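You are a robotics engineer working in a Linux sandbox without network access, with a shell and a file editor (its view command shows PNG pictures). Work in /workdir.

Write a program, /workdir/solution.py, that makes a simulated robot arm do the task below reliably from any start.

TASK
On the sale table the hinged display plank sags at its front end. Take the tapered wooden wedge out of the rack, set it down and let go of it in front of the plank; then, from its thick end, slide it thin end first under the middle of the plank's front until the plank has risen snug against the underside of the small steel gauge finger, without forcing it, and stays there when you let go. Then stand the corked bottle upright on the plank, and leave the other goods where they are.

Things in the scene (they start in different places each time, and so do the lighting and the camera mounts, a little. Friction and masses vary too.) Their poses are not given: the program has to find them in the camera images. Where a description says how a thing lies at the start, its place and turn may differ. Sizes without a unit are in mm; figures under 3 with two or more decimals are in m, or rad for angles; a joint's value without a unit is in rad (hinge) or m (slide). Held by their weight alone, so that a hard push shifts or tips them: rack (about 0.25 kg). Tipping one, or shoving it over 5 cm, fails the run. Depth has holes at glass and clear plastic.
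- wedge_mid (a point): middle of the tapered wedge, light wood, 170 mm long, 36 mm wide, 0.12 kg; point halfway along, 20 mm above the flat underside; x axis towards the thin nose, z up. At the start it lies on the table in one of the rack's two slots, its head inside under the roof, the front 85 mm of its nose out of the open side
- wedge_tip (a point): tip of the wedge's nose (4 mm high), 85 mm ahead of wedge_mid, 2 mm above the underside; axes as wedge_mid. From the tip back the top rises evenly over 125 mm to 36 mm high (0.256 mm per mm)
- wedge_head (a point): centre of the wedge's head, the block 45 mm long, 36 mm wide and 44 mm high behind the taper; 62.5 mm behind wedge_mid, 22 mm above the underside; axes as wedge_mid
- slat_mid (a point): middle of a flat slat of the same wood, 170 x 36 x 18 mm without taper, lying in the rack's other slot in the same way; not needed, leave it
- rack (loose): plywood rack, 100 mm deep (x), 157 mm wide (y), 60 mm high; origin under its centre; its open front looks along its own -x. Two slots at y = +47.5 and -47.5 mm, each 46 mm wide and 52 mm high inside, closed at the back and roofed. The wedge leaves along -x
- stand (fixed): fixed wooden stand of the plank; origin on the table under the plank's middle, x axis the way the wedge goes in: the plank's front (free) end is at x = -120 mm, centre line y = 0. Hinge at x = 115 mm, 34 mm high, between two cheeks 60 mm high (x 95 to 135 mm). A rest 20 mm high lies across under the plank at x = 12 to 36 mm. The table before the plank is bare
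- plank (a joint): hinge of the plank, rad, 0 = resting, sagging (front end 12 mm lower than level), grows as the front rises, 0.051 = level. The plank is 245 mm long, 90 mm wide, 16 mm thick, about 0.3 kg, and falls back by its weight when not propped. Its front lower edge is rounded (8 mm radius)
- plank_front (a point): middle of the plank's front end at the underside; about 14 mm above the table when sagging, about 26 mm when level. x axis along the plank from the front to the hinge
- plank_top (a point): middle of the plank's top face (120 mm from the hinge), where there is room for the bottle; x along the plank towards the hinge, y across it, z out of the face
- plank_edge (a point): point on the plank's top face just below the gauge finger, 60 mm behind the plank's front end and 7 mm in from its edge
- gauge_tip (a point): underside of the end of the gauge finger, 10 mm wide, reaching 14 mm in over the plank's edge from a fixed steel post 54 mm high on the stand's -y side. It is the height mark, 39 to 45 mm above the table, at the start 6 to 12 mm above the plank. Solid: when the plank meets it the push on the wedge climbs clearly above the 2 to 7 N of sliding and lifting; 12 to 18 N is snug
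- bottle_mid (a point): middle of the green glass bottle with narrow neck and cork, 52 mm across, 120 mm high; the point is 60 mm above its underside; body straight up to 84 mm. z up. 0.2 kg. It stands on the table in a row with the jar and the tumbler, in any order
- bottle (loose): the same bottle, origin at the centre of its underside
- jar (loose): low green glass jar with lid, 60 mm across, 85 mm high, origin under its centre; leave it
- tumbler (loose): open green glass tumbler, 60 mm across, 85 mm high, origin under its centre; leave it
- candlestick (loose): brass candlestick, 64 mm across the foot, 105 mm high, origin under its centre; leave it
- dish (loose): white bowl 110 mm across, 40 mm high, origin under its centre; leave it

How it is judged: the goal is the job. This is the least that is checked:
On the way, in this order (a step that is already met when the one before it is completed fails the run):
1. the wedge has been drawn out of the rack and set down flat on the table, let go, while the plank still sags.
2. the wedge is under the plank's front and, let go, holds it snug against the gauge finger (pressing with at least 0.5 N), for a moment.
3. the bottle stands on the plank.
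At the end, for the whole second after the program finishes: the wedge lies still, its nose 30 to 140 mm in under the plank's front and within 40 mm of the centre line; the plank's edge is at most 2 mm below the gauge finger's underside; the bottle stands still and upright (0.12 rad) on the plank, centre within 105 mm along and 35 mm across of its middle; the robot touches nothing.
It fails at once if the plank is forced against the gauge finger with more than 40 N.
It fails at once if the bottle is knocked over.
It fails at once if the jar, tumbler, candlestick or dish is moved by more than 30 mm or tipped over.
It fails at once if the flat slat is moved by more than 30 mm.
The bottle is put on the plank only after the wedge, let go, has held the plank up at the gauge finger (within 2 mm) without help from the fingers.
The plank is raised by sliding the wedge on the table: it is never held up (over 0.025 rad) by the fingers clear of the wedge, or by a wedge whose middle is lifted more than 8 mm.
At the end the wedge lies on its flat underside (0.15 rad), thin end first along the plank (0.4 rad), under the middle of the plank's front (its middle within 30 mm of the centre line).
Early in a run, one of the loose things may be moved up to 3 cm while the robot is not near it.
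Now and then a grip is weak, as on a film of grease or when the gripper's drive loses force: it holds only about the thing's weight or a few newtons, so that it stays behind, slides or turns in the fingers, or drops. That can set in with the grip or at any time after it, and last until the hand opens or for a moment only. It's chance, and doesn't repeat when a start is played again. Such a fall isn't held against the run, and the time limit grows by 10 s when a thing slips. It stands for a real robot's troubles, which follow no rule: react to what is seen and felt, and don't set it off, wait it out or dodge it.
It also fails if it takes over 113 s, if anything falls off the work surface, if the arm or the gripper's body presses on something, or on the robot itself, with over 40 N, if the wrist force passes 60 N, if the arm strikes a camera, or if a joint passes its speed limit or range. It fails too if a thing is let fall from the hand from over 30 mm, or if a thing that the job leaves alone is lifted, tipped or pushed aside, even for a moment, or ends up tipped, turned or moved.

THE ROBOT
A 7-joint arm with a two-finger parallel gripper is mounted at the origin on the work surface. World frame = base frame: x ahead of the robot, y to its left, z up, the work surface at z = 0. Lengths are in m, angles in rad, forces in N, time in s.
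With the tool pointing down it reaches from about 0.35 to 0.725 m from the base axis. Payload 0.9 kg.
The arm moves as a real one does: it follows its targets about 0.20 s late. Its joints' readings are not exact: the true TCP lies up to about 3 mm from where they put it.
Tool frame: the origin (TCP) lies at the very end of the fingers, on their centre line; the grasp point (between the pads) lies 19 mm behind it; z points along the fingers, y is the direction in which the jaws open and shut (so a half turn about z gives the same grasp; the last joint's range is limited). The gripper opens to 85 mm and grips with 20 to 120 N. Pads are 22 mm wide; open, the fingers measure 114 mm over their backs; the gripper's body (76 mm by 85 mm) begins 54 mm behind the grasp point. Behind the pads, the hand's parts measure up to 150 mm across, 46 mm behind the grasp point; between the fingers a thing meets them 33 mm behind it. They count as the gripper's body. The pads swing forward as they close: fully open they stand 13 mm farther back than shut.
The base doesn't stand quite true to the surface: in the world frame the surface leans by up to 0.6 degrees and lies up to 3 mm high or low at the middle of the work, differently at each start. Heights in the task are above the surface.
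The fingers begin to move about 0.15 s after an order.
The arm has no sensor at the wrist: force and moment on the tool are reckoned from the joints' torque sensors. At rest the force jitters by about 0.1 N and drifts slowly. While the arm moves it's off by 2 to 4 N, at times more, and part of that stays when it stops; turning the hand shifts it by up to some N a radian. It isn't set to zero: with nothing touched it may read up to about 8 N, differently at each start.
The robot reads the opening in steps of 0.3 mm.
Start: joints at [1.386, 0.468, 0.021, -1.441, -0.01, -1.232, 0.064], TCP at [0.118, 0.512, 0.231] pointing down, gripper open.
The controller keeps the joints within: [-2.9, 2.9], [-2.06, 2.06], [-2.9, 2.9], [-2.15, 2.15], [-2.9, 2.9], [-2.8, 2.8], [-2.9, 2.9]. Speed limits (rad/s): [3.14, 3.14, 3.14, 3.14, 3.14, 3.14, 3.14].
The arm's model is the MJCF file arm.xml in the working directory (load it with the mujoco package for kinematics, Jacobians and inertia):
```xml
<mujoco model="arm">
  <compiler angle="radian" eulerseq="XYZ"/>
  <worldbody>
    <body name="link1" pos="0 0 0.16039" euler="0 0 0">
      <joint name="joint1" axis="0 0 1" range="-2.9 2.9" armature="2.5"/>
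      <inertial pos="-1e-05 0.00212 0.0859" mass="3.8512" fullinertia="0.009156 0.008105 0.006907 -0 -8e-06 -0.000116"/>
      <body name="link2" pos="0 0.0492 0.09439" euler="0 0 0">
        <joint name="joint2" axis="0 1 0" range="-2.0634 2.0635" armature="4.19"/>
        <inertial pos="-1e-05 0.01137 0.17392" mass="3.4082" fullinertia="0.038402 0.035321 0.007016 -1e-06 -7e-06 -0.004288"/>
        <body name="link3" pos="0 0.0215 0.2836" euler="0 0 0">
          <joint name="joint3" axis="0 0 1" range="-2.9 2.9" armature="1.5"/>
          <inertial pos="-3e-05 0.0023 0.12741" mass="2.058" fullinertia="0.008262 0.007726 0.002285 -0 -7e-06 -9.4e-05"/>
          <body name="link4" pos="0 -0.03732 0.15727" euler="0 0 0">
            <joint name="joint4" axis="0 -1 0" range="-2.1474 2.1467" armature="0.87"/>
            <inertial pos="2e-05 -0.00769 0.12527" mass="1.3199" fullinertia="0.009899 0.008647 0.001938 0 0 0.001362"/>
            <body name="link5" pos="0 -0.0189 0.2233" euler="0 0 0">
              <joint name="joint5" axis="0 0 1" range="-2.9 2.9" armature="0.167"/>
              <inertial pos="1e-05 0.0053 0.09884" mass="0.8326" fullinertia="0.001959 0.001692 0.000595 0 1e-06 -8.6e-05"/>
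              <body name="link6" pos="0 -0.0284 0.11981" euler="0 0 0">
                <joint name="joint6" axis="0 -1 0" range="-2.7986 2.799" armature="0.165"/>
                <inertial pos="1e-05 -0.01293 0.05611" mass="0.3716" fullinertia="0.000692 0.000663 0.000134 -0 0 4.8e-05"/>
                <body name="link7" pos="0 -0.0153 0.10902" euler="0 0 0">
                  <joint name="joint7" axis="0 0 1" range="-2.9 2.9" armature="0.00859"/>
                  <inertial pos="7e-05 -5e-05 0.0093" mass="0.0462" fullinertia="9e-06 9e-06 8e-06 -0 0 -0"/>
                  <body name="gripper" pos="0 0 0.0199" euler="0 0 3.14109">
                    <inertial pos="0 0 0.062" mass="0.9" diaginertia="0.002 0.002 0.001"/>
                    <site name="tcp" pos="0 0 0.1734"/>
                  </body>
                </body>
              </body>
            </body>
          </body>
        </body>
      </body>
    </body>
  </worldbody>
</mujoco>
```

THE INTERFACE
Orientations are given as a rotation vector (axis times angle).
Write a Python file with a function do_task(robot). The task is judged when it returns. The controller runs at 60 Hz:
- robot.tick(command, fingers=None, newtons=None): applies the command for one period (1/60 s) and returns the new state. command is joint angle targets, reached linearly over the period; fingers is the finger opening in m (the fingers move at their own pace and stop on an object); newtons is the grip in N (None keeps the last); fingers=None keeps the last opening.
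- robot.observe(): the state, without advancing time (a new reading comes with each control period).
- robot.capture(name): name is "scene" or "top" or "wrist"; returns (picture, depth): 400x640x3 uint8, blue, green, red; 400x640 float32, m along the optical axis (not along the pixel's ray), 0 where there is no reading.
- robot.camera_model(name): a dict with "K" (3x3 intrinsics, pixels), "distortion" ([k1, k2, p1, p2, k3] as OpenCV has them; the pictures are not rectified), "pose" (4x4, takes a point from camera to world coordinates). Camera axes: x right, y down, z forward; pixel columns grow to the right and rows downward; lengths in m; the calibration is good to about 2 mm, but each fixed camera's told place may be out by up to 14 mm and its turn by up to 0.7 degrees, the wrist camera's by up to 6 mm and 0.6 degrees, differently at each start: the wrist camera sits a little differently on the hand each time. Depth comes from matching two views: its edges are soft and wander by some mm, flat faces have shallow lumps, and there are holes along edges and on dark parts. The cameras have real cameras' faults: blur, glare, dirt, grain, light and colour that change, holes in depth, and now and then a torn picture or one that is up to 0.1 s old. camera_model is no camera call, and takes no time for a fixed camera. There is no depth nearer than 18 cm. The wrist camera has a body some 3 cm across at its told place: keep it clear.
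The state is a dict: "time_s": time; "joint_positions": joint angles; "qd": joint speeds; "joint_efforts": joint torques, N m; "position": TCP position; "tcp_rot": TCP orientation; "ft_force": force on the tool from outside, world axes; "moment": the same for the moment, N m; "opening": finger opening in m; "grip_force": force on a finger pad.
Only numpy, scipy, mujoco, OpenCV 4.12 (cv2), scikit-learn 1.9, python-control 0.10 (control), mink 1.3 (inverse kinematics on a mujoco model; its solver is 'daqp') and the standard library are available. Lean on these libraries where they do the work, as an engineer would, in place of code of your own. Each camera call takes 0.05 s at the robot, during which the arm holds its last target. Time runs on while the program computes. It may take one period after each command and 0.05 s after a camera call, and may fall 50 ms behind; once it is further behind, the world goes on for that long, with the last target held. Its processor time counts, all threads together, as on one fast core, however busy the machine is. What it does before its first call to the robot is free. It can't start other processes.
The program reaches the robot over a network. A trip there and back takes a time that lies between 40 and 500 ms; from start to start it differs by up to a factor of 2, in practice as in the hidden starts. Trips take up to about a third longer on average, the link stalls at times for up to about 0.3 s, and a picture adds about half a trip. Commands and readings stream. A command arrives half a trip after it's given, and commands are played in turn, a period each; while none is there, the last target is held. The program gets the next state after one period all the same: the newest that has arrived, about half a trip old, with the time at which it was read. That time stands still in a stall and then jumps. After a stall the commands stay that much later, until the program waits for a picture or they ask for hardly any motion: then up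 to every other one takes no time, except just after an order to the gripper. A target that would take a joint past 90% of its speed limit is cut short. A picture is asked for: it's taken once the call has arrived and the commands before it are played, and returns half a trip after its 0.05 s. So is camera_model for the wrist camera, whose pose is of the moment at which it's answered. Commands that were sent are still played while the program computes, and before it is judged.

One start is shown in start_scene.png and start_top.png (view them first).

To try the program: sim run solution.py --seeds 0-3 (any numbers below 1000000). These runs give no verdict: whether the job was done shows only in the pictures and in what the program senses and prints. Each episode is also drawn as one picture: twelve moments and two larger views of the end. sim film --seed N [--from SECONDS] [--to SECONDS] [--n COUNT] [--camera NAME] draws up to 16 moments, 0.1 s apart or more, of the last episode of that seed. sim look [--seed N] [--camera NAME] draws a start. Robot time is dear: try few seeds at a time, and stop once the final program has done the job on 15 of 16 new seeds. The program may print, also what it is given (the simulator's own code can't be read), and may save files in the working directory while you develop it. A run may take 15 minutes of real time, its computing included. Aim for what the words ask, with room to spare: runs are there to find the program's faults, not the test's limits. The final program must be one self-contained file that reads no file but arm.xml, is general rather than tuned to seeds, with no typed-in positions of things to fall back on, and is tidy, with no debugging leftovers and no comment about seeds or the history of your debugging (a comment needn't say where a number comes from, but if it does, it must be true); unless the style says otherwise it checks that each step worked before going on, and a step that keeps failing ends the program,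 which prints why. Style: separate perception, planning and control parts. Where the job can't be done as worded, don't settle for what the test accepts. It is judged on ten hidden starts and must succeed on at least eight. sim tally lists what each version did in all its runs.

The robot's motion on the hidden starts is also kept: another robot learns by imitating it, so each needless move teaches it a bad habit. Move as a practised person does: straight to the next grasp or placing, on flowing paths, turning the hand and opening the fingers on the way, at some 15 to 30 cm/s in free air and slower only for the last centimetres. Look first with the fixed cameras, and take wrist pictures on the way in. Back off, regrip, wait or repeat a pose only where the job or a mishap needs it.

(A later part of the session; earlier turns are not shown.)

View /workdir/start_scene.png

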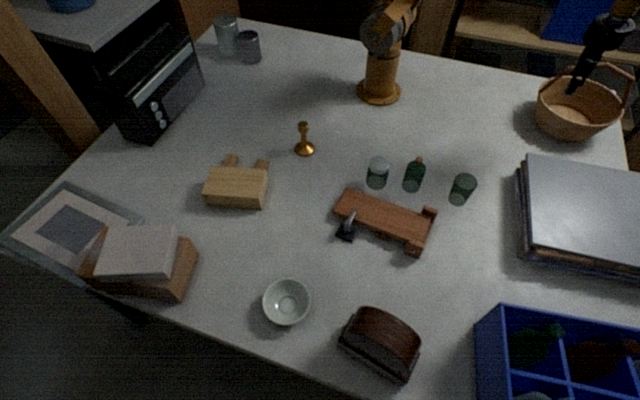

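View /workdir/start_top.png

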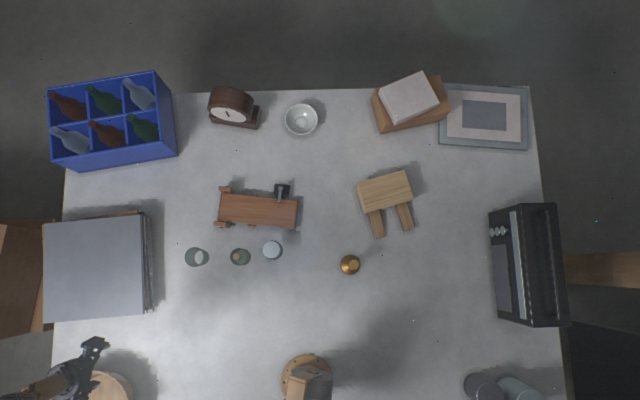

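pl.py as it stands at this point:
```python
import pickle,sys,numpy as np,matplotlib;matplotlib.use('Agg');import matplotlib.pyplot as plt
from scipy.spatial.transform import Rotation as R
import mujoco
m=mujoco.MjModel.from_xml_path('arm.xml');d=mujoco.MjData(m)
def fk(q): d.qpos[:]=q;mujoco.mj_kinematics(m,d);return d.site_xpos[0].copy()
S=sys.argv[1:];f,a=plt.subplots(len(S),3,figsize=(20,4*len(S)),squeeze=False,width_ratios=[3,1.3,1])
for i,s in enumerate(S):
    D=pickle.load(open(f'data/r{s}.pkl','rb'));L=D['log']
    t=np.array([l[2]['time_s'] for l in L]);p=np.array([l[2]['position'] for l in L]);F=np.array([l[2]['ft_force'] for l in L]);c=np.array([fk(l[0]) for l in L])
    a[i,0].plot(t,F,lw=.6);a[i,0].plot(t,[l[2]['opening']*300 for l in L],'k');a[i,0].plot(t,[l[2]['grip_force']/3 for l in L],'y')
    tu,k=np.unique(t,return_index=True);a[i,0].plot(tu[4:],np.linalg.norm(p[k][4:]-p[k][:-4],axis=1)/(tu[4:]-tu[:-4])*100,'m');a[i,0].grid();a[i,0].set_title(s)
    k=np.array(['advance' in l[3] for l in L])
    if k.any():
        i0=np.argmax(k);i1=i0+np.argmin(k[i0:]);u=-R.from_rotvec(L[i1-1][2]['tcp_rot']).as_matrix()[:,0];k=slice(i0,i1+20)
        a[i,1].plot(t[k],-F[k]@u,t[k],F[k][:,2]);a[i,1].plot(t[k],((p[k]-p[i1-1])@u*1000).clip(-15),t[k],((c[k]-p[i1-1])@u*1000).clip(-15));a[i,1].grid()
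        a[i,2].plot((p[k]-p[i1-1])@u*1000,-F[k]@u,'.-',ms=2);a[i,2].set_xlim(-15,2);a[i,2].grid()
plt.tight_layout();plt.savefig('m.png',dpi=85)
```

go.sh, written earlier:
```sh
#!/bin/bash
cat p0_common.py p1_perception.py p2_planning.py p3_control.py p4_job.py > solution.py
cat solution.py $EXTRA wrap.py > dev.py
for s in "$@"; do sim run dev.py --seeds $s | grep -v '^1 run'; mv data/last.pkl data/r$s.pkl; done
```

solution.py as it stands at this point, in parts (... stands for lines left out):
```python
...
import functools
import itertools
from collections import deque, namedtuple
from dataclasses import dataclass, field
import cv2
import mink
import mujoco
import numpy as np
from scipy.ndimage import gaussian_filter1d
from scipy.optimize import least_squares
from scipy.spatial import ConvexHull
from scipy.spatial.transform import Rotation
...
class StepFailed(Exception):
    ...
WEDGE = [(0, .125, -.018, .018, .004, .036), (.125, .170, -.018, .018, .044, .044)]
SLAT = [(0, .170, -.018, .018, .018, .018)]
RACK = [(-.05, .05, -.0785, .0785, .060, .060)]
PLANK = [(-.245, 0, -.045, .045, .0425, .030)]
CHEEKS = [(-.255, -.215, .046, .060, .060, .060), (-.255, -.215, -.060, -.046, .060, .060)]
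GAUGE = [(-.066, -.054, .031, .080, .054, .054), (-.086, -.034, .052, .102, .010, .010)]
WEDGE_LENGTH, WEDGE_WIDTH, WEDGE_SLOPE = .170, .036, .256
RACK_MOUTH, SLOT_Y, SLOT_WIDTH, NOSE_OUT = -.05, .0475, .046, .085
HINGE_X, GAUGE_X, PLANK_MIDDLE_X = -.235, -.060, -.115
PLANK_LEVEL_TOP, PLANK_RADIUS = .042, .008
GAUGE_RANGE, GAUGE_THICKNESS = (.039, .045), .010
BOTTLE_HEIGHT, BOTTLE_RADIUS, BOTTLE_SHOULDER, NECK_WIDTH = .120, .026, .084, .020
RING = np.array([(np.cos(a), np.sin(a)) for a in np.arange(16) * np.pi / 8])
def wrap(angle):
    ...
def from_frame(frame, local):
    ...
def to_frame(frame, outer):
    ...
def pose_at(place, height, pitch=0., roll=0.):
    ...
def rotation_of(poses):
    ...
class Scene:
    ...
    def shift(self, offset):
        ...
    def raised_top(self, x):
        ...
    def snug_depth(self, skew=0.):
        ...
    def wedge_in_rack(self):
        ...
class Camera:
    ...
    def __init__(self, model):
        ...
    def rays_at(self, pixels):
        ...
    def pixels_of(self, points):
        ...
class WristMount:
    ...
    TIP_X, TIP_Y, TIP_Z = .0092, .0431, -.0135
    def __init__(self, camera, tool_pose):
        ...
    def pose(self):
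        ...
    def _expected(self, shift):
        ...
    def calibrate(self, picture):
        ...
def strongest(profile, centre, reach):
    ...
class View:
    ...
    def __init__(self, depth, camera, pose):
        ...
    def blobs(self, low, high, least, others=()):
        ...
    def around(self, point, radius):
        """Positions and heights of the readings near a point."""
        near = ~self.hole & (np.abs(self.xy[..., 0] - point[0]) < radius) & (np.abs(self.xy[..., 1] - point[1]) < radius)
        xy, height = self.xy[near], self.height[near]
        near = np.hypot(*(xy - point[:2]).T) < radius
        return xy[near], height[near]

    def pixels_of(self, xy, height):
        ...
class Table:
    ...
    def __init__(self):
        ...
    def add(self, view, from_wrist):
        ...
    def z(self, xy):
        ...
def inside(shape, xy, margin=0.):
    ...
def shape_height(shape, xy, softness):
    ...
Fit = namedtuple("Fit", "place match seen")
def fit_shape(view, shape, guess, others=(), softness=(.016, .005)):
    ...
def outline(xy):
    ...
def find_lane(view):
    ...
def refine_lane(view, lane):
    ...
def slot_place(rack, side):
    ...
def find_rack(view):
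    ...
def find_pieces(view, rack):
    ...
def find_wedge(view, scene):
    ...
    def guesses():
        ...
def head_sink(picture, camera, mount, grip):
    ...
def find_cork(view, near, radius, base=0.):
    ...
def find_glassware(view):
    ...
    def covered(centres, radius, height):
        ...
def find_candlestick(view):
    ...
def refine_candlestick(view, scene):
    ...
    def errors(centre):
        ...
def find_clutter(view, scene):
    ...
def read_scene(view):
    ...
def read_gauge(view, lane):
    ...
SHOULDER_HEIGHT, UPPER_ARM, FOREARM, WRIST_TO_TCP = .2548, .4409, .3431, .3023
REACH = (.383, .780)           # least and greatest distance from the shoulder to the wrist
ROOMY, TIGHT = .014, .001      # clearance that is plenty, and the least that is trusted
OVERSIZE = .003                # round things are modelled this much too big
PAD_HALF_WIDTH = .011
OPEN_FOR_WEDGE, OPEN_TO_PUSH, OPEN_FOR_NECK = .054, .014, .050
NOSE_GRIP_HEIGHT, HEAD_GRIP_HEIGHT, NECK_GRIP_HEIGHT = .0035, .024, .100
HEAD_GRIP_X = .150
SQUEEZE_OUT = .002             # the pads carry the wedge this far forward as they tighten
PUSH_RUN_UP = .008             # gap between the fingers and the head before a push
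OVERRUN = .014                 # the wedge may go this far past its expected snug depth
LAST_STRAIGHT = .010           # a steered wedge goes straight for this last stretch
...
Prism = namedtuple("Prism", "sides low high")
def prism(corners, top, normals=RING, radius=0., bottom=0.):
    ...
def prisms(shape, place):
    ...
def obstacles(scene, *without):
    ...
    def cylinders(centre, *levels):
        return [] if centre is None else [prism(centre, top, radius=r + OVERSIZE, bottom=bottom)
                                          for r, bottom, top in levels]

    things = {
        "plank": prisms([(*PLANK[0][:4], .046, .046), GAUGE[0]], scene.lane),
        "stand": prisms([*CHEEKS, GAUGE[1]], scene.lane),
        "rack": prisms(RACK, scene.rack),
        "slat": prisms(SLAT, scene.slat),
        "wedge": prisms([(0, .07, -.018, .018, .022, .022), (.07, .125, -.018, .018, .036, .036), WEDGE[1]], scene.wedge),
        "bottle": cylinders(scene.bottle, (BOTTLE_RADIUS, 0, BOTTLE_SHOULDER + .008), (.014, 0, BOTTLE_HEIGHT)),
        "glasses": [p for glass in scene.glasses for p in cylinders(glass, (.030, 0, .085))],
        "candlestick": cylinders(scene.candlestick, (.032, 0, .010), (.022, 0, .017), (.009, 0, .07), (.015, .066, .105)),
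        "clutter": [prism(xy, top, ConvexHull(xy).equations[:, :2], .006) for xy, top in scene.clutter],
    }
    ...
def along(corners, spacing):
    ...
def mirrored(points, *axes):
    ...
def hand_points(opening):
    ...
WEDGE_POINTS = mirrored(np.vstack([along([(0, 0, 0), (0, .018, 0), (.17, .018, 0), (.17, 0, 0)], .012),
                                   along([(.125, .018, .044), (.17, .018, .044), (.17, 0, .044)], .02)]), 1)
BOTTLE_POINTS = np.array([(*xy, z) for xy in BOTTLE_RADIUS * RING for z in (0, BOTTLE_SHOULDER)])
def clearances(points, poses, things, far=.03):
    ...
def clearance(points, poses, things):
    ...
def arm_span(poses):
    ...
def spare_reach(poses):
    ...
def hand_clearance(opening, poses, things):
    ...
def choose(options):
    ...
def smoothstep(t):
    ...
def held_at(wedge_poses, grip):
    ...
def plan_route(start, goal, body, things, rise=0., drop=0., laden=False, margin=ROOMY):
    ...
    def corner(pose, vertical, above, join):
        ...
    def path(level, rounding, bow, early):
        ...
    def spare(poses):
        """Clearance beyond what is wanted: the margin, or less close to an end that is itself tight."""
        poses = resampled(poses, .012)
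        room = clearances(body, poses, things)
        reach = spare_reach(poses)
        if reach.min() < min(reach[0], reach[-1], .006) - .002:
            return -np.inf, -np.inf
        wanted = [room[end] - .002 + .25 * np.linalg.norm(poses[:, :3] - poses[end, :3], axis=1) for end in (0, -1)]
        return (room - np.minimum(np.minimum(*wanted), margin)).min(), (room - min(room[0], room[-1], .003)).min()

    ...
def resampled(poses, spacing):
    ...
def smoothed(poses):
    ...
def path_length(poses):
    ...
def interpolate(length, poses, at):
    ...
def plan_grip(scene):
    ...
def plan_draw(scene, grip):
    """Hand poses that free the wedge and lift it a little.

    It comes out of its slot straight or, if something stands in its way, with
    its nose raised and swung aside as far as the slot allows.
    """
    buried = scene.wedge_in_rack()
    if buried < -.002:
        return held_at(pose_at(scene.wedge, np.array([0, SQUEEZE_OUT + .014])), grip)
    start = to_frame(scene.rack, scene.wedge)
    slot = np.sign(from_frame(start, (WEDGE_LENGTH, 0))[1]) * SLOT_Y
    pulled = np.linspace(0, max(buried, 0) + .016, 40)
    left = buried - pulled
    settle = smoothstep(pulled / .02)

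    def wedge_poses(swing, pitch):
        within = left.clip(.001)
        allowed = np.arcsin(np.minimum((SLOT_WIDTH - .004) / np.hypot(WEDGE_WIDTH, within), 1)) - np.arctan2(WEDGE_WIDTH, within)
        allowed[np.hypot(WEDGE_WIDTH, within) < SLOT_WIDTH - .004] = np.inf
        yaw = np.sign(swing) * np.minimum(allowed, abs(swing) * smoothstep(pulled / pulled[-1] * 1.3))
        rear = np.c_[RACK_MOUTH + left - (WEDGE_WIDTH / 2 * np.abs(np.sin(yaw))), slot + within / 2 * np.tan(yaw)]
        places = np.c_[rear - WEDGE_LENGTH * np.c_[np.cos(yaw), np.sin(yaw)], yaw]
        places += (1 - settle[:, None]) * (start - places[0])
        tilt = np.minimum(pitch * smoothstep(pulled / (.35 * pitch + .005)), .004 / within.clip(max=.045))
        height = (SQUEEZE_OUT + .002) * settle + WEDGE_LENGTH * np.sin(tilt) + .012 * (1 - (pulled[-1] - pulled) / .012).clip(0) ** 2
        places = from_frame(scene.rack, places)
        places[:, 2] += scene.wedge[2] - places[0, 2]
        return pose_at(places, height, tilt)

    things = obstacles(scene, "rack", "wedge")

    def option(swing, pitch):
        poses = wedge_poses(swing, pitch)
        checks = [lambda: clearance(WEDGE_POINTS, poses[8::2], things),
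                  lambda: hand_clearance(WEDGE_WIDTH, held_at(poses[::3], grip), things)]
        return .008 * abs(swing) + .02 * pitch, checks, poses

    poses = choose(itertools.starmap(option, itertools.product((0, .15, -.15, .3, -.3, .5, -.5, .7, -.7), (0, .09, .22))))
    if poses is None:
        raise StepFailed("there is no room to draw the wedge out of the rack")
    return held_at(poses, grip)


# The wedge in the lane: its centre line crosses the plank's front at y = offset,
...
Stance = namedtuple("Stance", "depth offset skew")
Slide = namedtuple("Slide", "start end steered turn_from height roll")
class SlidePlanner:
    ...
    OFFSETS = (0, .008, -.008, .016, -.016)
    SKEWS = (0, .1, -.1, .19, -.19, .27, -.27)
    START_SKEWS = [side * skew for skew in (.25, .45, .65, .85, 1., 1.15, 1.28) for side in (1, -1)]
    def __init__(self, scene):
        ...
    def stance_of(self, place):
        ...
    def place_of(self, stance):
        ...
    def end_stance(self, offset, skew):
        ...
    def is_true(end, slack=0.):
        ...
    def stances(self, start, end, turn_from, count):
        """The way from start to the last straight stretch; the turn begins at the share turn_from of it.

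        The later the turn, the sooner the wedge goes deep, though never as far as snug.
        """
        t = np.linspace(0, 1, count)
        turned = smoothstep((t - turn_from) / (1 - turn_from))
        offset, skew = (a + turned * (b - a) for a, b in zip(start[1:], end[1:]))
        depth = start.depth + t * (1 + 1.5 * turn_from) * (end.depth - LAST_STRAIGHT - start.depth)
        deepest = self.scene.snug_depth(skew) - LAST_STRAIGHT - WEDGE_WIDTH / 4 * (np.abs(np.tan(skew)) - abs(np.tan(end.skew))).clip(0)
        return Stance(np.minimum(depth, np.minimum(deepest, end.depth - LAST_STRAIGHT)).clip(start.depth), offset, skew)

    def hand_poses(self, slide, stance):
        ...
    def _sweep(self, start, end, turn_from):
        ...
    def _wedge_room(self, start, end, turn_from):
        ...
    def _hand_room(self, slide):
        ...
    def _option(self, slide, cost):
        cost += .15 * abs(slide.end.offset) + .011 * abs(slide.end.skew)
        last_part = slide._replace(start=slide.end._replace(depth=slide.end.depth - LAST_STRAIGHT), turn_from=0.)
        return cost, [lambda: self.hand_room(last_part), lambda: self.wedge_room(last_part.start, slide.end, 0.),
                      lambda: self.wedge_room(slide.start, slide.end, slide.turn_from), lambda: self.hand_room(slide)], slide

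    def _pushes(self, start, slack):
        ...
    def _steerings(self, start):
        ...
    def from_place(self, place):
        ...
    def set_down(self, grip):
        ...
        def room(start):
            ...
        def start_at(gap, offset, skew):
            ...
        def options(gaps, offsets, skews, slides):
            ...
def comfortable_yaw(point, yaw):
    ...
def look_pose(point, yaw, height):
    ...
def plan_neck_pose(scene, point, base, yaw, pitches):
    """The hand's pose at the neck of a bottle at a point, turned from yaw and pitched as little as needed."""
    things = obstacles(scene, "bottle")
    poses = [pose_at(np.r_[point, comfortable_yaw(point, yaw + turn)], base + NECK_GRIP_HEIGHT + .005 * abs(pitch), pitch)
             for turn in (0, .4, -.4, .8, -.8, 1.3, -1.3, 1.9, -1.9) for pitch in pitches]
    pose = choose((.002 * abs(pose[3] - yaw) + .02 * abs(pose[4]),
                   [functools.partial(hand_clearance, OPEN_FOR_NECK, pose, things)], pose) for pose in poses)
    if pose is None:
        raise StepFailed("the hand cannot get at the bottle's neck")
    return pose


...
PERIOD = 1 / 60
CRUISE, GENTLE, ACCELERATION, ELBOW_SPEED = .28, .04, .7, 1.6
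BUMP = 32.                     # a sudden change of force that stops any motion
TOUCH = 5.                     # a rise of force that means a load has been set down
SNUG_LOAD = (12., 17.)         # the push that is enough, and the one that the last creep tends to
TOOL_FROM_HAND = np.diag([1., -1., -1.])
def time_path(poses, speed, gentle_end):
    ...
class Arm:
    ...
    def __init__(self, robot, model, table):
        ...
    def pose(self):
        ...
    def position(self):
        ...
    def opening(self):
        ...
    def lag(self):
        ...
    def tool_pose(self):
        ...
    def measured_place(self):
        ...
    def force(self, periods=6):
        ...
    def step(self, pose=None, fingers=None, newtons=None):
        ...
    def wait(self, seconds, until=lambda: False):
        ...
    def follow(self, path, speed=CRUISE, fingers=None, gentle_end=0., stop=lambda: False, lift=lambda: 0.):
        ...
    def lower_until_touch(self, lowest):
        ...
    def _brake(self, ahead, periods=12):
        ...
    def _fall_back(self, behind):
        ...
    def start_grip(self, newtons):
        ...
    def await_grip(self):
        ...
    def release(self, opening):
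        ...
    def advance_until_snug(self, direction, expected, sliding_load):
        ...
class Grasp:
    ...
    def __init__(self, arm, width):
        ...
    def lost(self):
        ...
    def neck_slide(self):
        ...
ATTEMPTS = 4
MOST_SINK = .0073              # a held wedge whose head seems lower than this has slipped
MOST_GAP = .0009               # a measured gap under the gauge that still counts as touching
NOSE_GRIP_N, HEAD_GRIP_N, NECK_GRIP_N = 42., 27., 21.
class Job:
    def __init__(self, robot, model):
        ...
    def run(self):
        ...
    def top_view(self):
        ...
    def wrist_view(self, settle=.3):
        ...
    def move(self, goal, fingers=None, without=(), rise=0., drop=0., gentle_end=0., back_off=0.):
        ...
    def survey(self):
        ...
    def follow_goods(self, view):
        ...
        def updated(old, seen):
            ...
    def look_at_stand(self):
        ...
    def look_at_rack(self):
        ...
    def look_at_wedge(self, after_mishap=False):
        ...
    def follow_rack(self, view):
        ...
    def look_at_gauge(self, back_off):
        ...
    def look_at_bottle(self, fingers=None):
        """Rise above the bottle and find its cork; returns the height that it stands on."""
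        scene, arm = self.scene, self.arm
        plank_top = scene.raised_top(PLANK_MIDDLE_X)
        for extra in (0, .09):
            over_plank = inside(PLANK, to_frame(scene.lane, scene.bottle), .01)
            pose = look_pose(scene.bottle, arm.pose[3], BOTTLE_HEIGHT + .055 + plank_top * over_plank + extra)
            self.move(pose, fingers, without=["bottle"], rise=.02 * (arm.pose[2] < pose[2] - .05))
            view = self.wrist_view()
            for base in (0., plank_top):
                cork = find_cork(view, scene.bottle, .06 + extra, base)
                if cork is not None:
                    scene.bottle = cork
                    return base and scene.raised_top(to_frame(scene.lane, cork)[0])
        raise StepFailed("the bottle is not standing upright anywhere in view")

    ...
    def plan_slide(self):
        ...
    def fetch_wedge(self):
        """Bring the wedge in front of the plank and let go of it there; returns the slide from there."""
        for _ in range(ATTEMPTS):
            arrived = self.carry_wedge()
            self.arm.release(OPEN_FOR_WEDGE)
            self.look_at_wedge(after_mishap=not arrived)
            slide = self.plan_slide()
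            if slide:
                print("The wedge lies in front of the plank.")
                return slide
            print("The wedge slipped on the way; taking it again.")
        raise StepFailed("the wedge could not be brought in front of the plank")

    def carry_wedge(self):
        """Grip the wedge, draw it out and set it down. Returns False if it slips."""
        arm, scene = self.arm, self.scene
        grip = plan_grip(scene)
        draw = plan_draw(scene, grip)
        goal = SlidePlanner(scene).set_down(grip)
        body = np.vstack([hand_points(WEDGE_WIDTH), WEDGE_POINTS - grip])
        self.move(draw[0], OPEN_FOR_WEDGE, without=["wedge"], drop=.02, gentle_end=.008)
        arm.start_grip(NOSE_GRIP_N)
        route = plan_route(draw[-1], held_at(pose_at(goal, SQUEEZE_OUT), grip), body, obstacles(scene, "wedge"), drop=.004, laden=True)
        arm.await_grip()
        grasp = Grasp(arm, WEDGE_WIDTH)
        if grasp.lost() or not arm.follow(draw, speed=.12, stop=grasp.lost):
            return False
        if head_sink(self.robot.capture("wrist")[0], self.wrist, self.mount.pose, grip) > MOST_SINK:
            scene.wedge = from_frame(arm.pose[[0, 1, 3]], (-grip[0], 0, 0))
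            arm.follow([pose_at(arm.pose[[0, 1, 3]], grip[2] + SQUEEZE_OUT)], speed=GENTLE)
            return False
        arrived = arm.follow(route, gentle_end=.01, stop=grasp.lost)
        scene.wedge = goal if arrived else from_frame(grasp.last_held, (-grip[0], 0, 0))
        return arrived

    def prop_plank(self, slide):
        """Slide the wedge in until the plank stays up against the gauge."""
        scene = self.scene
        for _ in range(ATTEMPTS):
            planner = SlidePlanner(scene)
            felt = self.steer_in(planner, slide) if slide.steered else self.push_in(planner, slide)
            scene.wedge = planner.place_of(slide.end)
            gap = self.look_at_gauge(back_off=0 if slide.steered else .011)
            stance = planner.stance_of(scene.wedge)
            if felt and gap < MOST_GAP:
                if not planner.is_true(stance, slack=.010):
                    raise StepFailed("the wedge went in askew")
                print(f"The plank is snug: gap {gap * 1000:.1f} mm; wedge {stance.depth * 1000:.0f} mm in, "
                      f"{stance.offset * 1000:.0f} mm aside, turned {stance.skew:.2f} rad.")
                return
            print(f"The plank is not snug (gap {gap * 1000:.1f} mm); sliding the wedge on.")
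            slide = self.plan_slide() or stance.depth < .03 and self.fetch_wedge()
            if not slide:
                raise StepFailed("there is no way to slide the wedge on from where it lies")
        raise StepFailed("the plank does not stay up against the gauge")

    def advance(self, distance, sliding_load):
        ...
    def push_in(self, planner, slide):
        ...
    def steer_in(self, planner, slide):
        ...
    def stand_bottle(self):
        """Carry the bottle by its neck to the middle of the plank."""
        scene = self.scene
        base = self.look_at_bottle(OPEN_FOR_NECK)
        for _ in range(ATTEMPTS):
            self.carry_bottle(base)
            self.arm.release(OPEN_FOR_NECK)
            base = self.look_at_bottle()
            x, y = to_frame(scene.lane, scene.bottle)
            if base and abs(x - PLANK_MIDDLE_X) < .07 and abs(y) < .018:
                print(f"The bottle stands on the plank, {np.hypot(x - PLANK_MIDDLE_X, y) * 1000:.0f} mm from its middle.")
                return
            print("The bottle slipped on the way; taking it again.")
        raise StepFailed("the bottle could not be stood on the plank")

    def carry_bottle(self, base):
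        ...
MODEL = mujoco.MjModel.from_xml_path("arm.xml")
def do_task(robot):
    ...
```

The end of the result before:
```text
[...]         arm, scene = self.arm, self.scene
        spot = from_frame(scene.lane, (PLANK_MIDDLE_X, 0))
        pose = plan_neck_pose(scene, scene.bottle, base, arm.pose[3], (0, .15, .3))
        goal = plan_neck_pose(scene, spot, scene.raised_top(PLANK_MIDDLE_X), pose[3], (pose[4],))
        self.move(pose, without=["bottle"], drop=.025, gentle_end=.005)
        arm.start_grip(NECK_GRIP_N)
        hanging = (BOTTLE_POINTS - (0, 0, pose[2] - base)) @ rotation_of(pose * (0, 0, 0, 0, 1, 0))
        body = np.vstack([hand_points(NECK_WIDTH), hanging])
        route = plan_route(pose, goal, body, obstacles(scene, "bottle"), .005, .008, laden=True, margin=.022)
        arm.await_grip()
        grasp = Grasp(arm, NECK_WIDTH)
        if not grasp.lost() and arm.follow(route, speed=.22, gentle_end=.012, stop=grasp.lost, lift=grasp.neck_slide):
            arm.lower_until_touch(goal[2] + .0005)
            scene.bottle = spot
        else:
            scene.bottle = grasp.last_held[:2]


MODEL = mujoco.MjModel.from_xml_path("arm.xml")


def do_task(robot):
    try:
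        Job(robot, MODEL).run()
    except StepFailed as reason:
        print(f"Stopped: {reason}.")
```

```bash
cd /workdir && cat ed.py && cat > tidy1.py <<'EOF'
from ed import *
sub(P1,'''        near = ~self.hole & (np.abs(self.xy[..., 0] - point[0]) < radius) & (np.abs(self.xy[..., 1] - point[1]) < radius)
        xy, height = self.xy[near], self.height[near]
''','''        x, y = self.xy[..., 0], self.xy[..., 1]
        box = ~self.hole & (np.abs(x - point[0]) < radius) & (np.abs(y - point[1]) < radius)
        xy, height = self.xy[box], self.height[box]
''')
sub(P2,'''        "wedge": prisms([(0, .07, -.018, .018, .022, .022), (.07, .125, -.018, .018, .036, .036), WEDGE[1]], scene.wedge),
''','''        "wedge": prisms([(0, .07, -.018, .018, .022, .022), (.07, .125, -.018, .018, .036, .036), WEDGE[1]],
                        scene.wedge),
''')
sub(P2,'''        "candlestick": cylinders(scene.candlestick, (.032, 0, .010), (.022, 0, .017), (.009, 0, .07), (.015, .066, .105)),
''','''        "candlestick": cylinders(scene.candlestick,
                                 (.032, 0, .010), (.022, 0, .017), (.009, 0, .07), (.015, .066, .105)),
''')
sub(P2,'''        allowed = np.arcsin(np.minimum((SLOT_WIDTH - .004) / np.hypot(WEDGE_WIDTH, within), 1)) - np.arctan2(WEDGE_WIDTH, within)
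        allowed[np.hypot(WEDGE_WIDTH, within) < SLOT_WIDTH - .004] = np.inf
''','''        fill = (SLOT_WIDTH - .004) / np.hypot(WEDGE_WIDTH, within)  # slot over diagonal of the part still in it
        allowed = np.where(fill > 1, np.inf, np.arcsin(fill.clip(max=1)) - np.arctan2(WEDGE_WIDTH, within))
'''.replace("fill","ratio"))
sub(P2,'''        height = (SQUEEZE_OUT + .002) * settle + WEDGE_LENGTH * np.sin(tilt) + .012 * (1 - (pulled[-1] - pulled) / .012).clip(0) ** 2
''','''        lift = .012 * (1 - (pulled[-1] - pulled) / .012).clip(0) ** 2
        height = (SQUEEZE_OUT + .002) * settle + WEDGE_LENGTH * np.sin(tilt) + lift
''')
sub(P2,'''    poses = choose(itertools.starmap(option, itertools.product((0, .15, -.15, .3, -.3, .5, -.5, .7, -.7), (0, .09, .22))))
''','''    swings, pitches = (0, .15, -.15, .3, -.3, .5, -.5, .7, -.7), (0, .09, .22)
    poses = choose(option(swing, pitch) for swing in swings for pitch in pitches)
''')
sub(P2,'''        deepest = self.scene.snug_depth(skew) - LAST_STRAIGHT - WEDGE_WIDTH / 4 * (np.abs(np.tan(skew)) - abs(np.tan(end.skew))).clip(0)
        return Stance(np.minimum(depth, np.minimum(deepest, end.depth - LAST_STRAIGHT)).clip(start.depth), offset, skew)
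''','''        leading_corner = WEDGE_WIDTH / 4 * (np.abs(np.tan(skew)) - abs(np.tan(end.skew))).clip(0)
        deepest = np.minimum(self.scene.snug_depth(skew) - leading_corner, end.depth) - LAST_STRAIGHT
        return Stance(np.minimum(depth, deepest).clip(start.depth), offset, skew)
''')
sub(P2,'''        return cost, [lambda: self.hand_room(last_part), lambda: self.wedge_room(last_part.start, slide.end, 0.),
                      lambda: self.wedge_room(slide.start, slide.end, slide.turn_from), lambda: self.hand_room(slide)], slide
''','''        checks = [lambda: self.hand_room(last_part),
                  lambda: self.wedge_room(last_part.start, slide.end, 0.),
                  lambda: self.wedge_room(slide.start, slide.end, slide.turn_from),
                  lambda: self.hand_room(slide)]
        return cost, checks, slide
''')
sub(P2,'''    poses = [pose_at(np.r_[point, comfortable_yaw(point, yaw + turn)], base + NECK_GRIP_HEIGHT + .005 * abs(pitch), pitch)
''','''    height = base + NECK_GRIP_HEIGHT
    poses = [pose_at(np.r_[point, comfortable_yaw(point, yaw + turn)], height + .005 * abs(pitch), pitch)
''')
sub(P2,'''        """Clearance beyond what is wanted: the margin, or less close to an end that is itself tight."""
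''','''        """Clearance beyond what is wanted (the margin, or less near a tight end) and beyond what is needed."""
''')
sub(P4,'''        route = plan_route(draw[-1], held_at(pose_at(goal, SQUEEZE_OUT), grip), body, obstacles(scene, "wedge"), drop=.004, laden=True)
''','''        let_go = held_at(pose_at(goal, SQUEEZE_OUT), grip)
        route = plan_route(draw[-1], let_go, body, obstacles(scene, "wedge"), drop=.004, laden=True)
''')
sub(P4,'''                print(f"The bottle stands on the plank, {np.hypot(x - PLANK_MIDDLE_X, y) * 1000:.0f} mm from its middle.")
''','''                off_centre = np.hypot(x - PLANK_MIDDLE_X, y)
                print(f"The bottle stands on the plank, {off_centre * 1000:.0f} mm from its middle.")
''')
sub(P4,'''                    return base and scene.raised_top(to_frame(scene.lane, cork)[0])
''','''                    return scene.raised_top(to_frame(scene.lane, cork)[0]) if base > 0 else 0.
''')
sub(P4,'''            if base and abs(x''','''            if base > 0 and abs(x''')
sub(P4,'''            slide = self.plan_slide() or stance.depth < .03 and self.fetch_wedge()
            if not slide:
''','''            slide = self.plan_slide()
            if slide is None and stance.depth < .03:
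                slide = self.fetch_wedge()
            if slide is None:
''')
EOF
python tidy1.py && ./go.sh && awk 'length>120{print FILENAME": "FNR}' solution.py; python -m pyflakes solution.py; OMP_NUM_THREADS=1 timeout 900 python dry.py 0 40 | tail -15
```

```bash
cd /workdir && ./go.sh 1156 2>&1 | tail -30 && python pl.py 1156
```

```text
def sub(f,a,b):
    s=open(f).read(); assert a in s,(f,a); open(f,'w').write(s.replace(a,b))
def between(f,a,b,new):
    s=open(f).read(); i=s.index(a); j=s.index(b,i) if b else len(s); open(f,'w').write(s[:i]+new+s[j:])
P0,P1,P2,P3,P4='p0_common.py','p1_perception.py','p2_planning.py','p3_control.py','p4_job.py'
```

```text
seed 1156: ran (35.18 s, 1.66 s of it while the program computed)
  peaks (forces smoothed over 0.04 s; joint_speed as a share of its limit): {'wrist_N': 17.45, 'joint_speed': 0.59}
  printed:
    plan_draw (array([-0.0091,  0.    ]), array([-0.1545,  0.0682]))
    head_sink 0.0052
    The wedge lies in front of the plank.
    The plank is snug: gap -0.4 mm; wedge 90 mm in, 1 mm aside, turned -0.27 rad.
    The bottle stands on the plank, 1 mm from its middle.
    MOVED rack [ 0.0034 -0.0015  0.0676] slat [ 0.0031 -0.0012 -0.0325] candle [ 0.0002 -0.0003] glass [0.0008]
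    GRIP 9.6:_wedge/35/40 9.9:_wedge/35/50 9.9:_wedge/35/40 17.2:eer_in/35/30 21.6:dvance/35/30 30.0:bottle/19/20
seed 1156 drawn, picture: /workdir/pics/film_64_1156.png
```

View /workdir/m.png

View /workdir/pics/film_64_1156.png

```bash
cd /workdir && cat wrap.py; cat dry.py | tail -30
```

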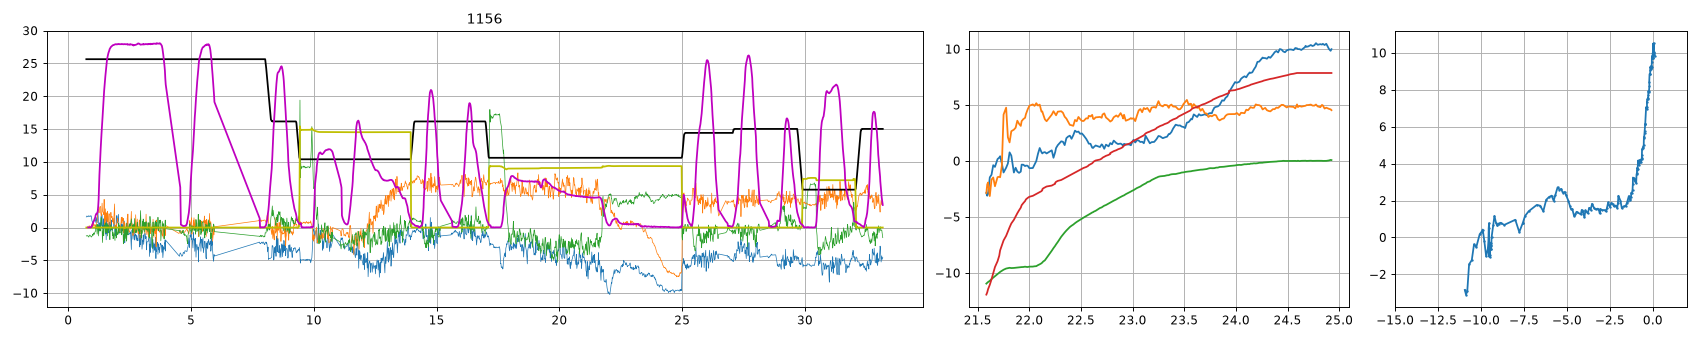

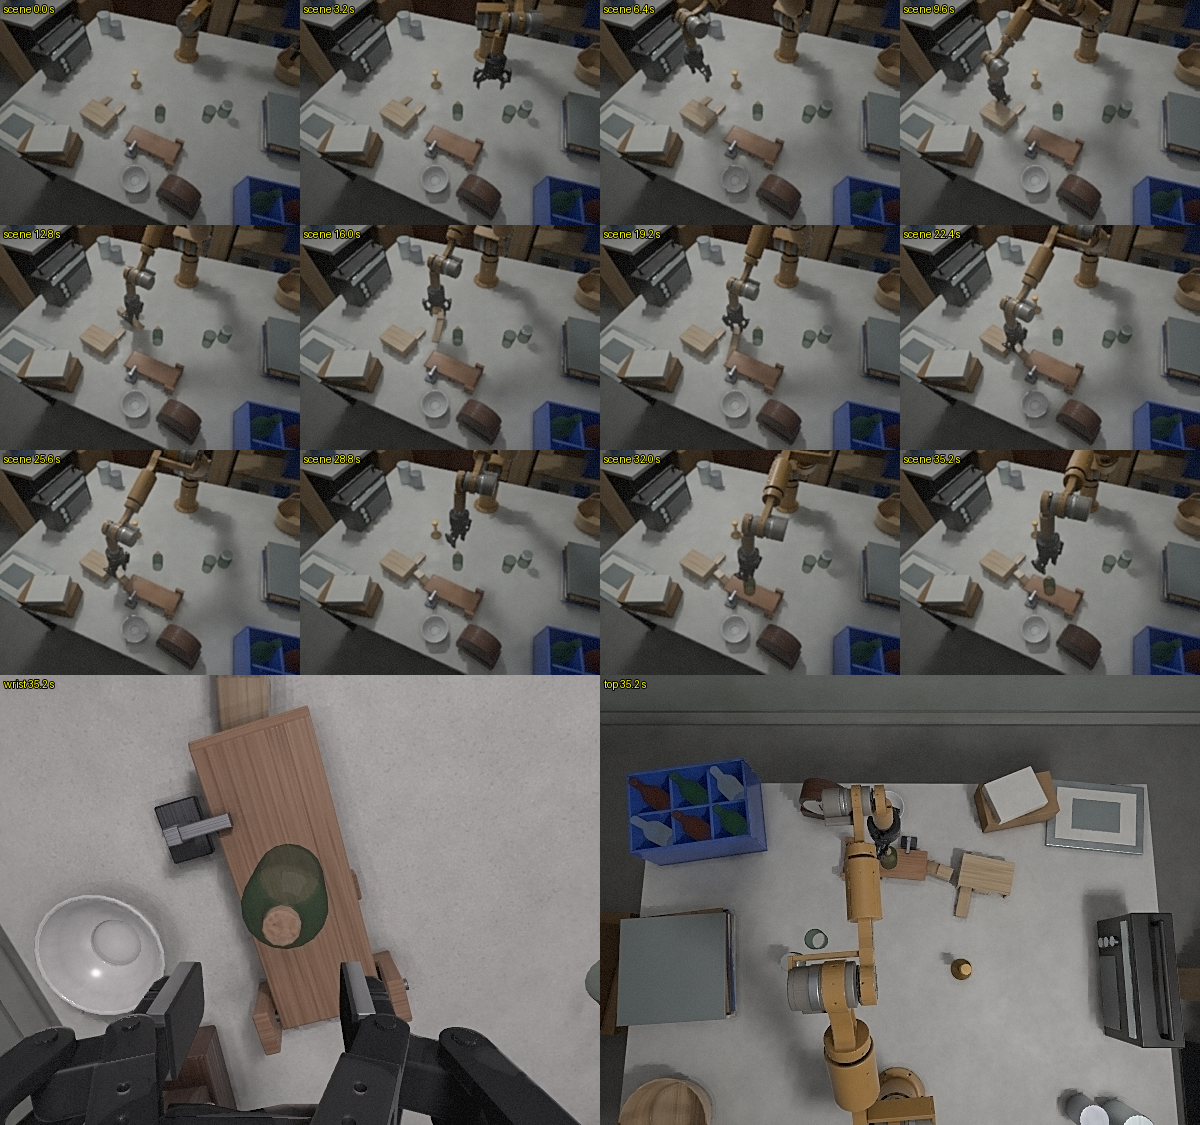

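```text


import pickle as _pk, traceback as _tb
_do = do_task
class _Spy:
    def __init__(s, r): s.r=r; s.log=[]; s.pics=[]; s.models={}
    def tick(s,q,f=None,n=None):
        for j in globals().get('_inject',[]):
            if _stage[0].endswith(j['stage']):
                j['n']=j.get('n',0)+1
                if j['n']==j['at']: f=j['open']
                if j['n']==j['at']+j['for']: f=0.
        st=s.r.tick(q,f,n); s.log.append((np.array(q),f,st,_stage[0])); return st
    def observe(s): return s.r.observe()
    def camera_model(s,n): s.models[n]=s.r.camera_model(n); return s.models[n]
    def capture(s,n):
        c=s.r.capture(n); s.pics.append((n,c,s.r.observe(),len(s.log),_stage[0])); return c
_stage=['']
def _mark(cls,name):
    f=getattr(cls,name)
    def g(*a,**k):
        old=_stage[0]; _stage[0]=old+'/'+name
        try: return f(*a,**k)
        finally: _stage[0]=old
    setattr(cls,name,g)
for _n in [n for n in vars(Job) if n[0]!='_' and n!='run']: _mark(Job,_n)
for _n in ['follow','await_grip','release','advance_until_snug']: _mark(Arm,_n)
def _tell(name,fmt):
    f=globals()[name]
    def g(*a,**k):
        r=f(*a,**k); print(name,fmt(r,a)); return r
    globals()[name]=g
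_tell('head_sink',lambda r,a:round(r,4)); _tell('plan_draw',lambda r,a:((r[-1]-r[0])[3:5],to_frame(a[0].wedge,a[0].candlestick)))
_jobs=[]
_init=Job.__init__
def _i(s,*a): _jobs.append(s); _init(s,*a)
Job.__init__=_i
def do_task(robot):
    s=_Spy(robot); np.set_printoptions(precision=4,suppress=True,legacy='1.25')
    try: _do(s)
    except Exception: print(_tb.format_exc())
    j=_jobs[0]
    try:
        v0=View([p for p in s.pics if p[0]=='top'][0][1][1],j.top,j.top.pose); v=View(s.capture('top')[1],j.top,j.top.pose)
        r0,r1=find_rack(v0),fit_shape(v,RACK,j.scene.rack-np.r_[j.top_offset,0]).place
        sl=[fit_shape(x,SLAT,j.scene.slat-np.r_[j.top_offset,0],[(RACK,r)],(.008,.005)).place for x,r in((v0,r0),(v,r1))]
        g0=find_glassware(v0)[1];c=find_candlestick(v)
        print('MOVED rack',r1-r0,'slat',sl[1]-sl[0],'candle',c is not None and c-find_candlestick(v0),'glass',[round(min(np.hypot(*(g-h)) for h in g0),4) for g in find_glassware(v)[1]])
    except Exception: print(_tb.format_exc())
    ev=[];last=None
    for q,f,st,stage in s.log:
        k=stage.split('/')
        if k[-1] in('follow','advance_until_snug') and k[-2]!='move' and 'push_in' not in stage:
            e=(k[-2],round(st['opening']*1e3),round(st['grip_force']/10)*10)
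            if e!=last: ev.append((round(st['time_s'],1),)+e); last=e
    print('GRIP',' '.join('%s:%s/%d/%d'%(t,n[-6:],o,g) for t,n,o,g in ev[:30]))
    _pk.dump(dict(log=s.log,pics=s.pics,models=s.models,scene=vars(j.scene) if j.scene else None,mount=j.mount.pose,shifts=j.mount.shifts,plane=j.table.plane),open('data/last.pkl','wb'))
    def __init__(s): s.q=np.array([1.386,.468,.021,-1.441,-.01,-1.232,.064]);s.d=mujoco.MjData(MODEL);s.t=0;s.o=.0855;s.vmax=np.zeros(7);s.qmax=np.zeros(7);s.held=.036;s.trace=[]
    def observe(s):
        s.d.qpos[:]=s.q;mujoco.mj_kinematics(MODEL,s.d)
        return dict(time_s=s.t,joint_positions=s.q,position=s.d.site_xpos[0].copy(),tcp_rot=Rotation.from_matrix(s.d.site_xmat[0].reshape(3,3)).as_rotvec(),ft_force=np.zeros(3),opening=s.o)
    def tick(s,q,f,n):
        s.vmax=np.maximum(s.vmax,abs(q-s.q)*60);s.q=q.copy();s.qmax=np.maximum(s.qmax,abs(q));s.t+=1/60
        if f is not None: s.o=f or s.held
        return s.observe()
    def capture(s,n): return None,None
refine_candlestick=lambda v,s:s.candlestick
head_sink=lambda *a:0
class Dry(Job):
    def __init__(s,r,sc): s.robot=r;s.table=Table();s.arm=Arm(r,MODEL,s.table);s.scene=sc;s.wrist=None;s.mount=namedtuple('M','pose')(0);s.info=[]
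    def survey(s): pass
    def top_view(s): pass
    def follow_goods(s,v): pass
    def wrist_view(s,settle=0): pass
    def advance(s,d,sliding_load):
        s.arm.follow([held_at(s.arm.pose*(1,1,1,1,1,0),(-d,0,0))+(0,0,0,0,0,s.arm.pose[5])],speed=.07);s.robot.held=.02;return True
def print(*a):
    pass
refine_lane=lambda v,l:Fit(l,1,1); read_gauge=lambda v,l:(job.scene.gauge_height,)*2; fit_shape=lambda v,s,g,**k:Fit(g,1,9999)
find_pieces=lambda v,r:(Fit(job.scene.wedge,1,1),Fit(job.scene.slat,1,1)); find_wedge=lambda v,s:s.wedge+np.random.normal(0,1,3)*(.0012,.0012,.007)
find_cork=lambda v,n,r,b:n if bool(b)==bool(inside(PLANK,to_frame(job.scene.lane,n))) else None
for seed in range(*map(int,sys.argv[1:3])):
    np.random.seed(seed);sc=layout(np.random.default_rng(seed));w0=sc.wedge.copy();r=Fake();job=Dry(r,sc);t0=time.process_time()
    try: job.run();res='ok'
    except StepFailed as e: res='FAIL '+str(e)+' @'+'/'.join(f.name for f in traceback.extract_tb(e.__traceback__)[2:])
    if res!='ok' or r.vmax.max()>2.5 or r.qmax[6]>2.8 or len(sys.argv)>3:
        builtins.print(seed,res,round(r.t,1),'v',r.vmax.max().round(1),r.vmax.argmax(),'q7',r.qmax[6].round(2),'rack',to_frame(sc.lane,sc.rack),'lane',sc.lane,'candle',to_frame(w0,sc.candlestick),[to_frame(sc.lane,g) for g in [sc.bottle]+sc.glasses if to_frame(sc.lane,g)[0]>-.03],job.info)
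```

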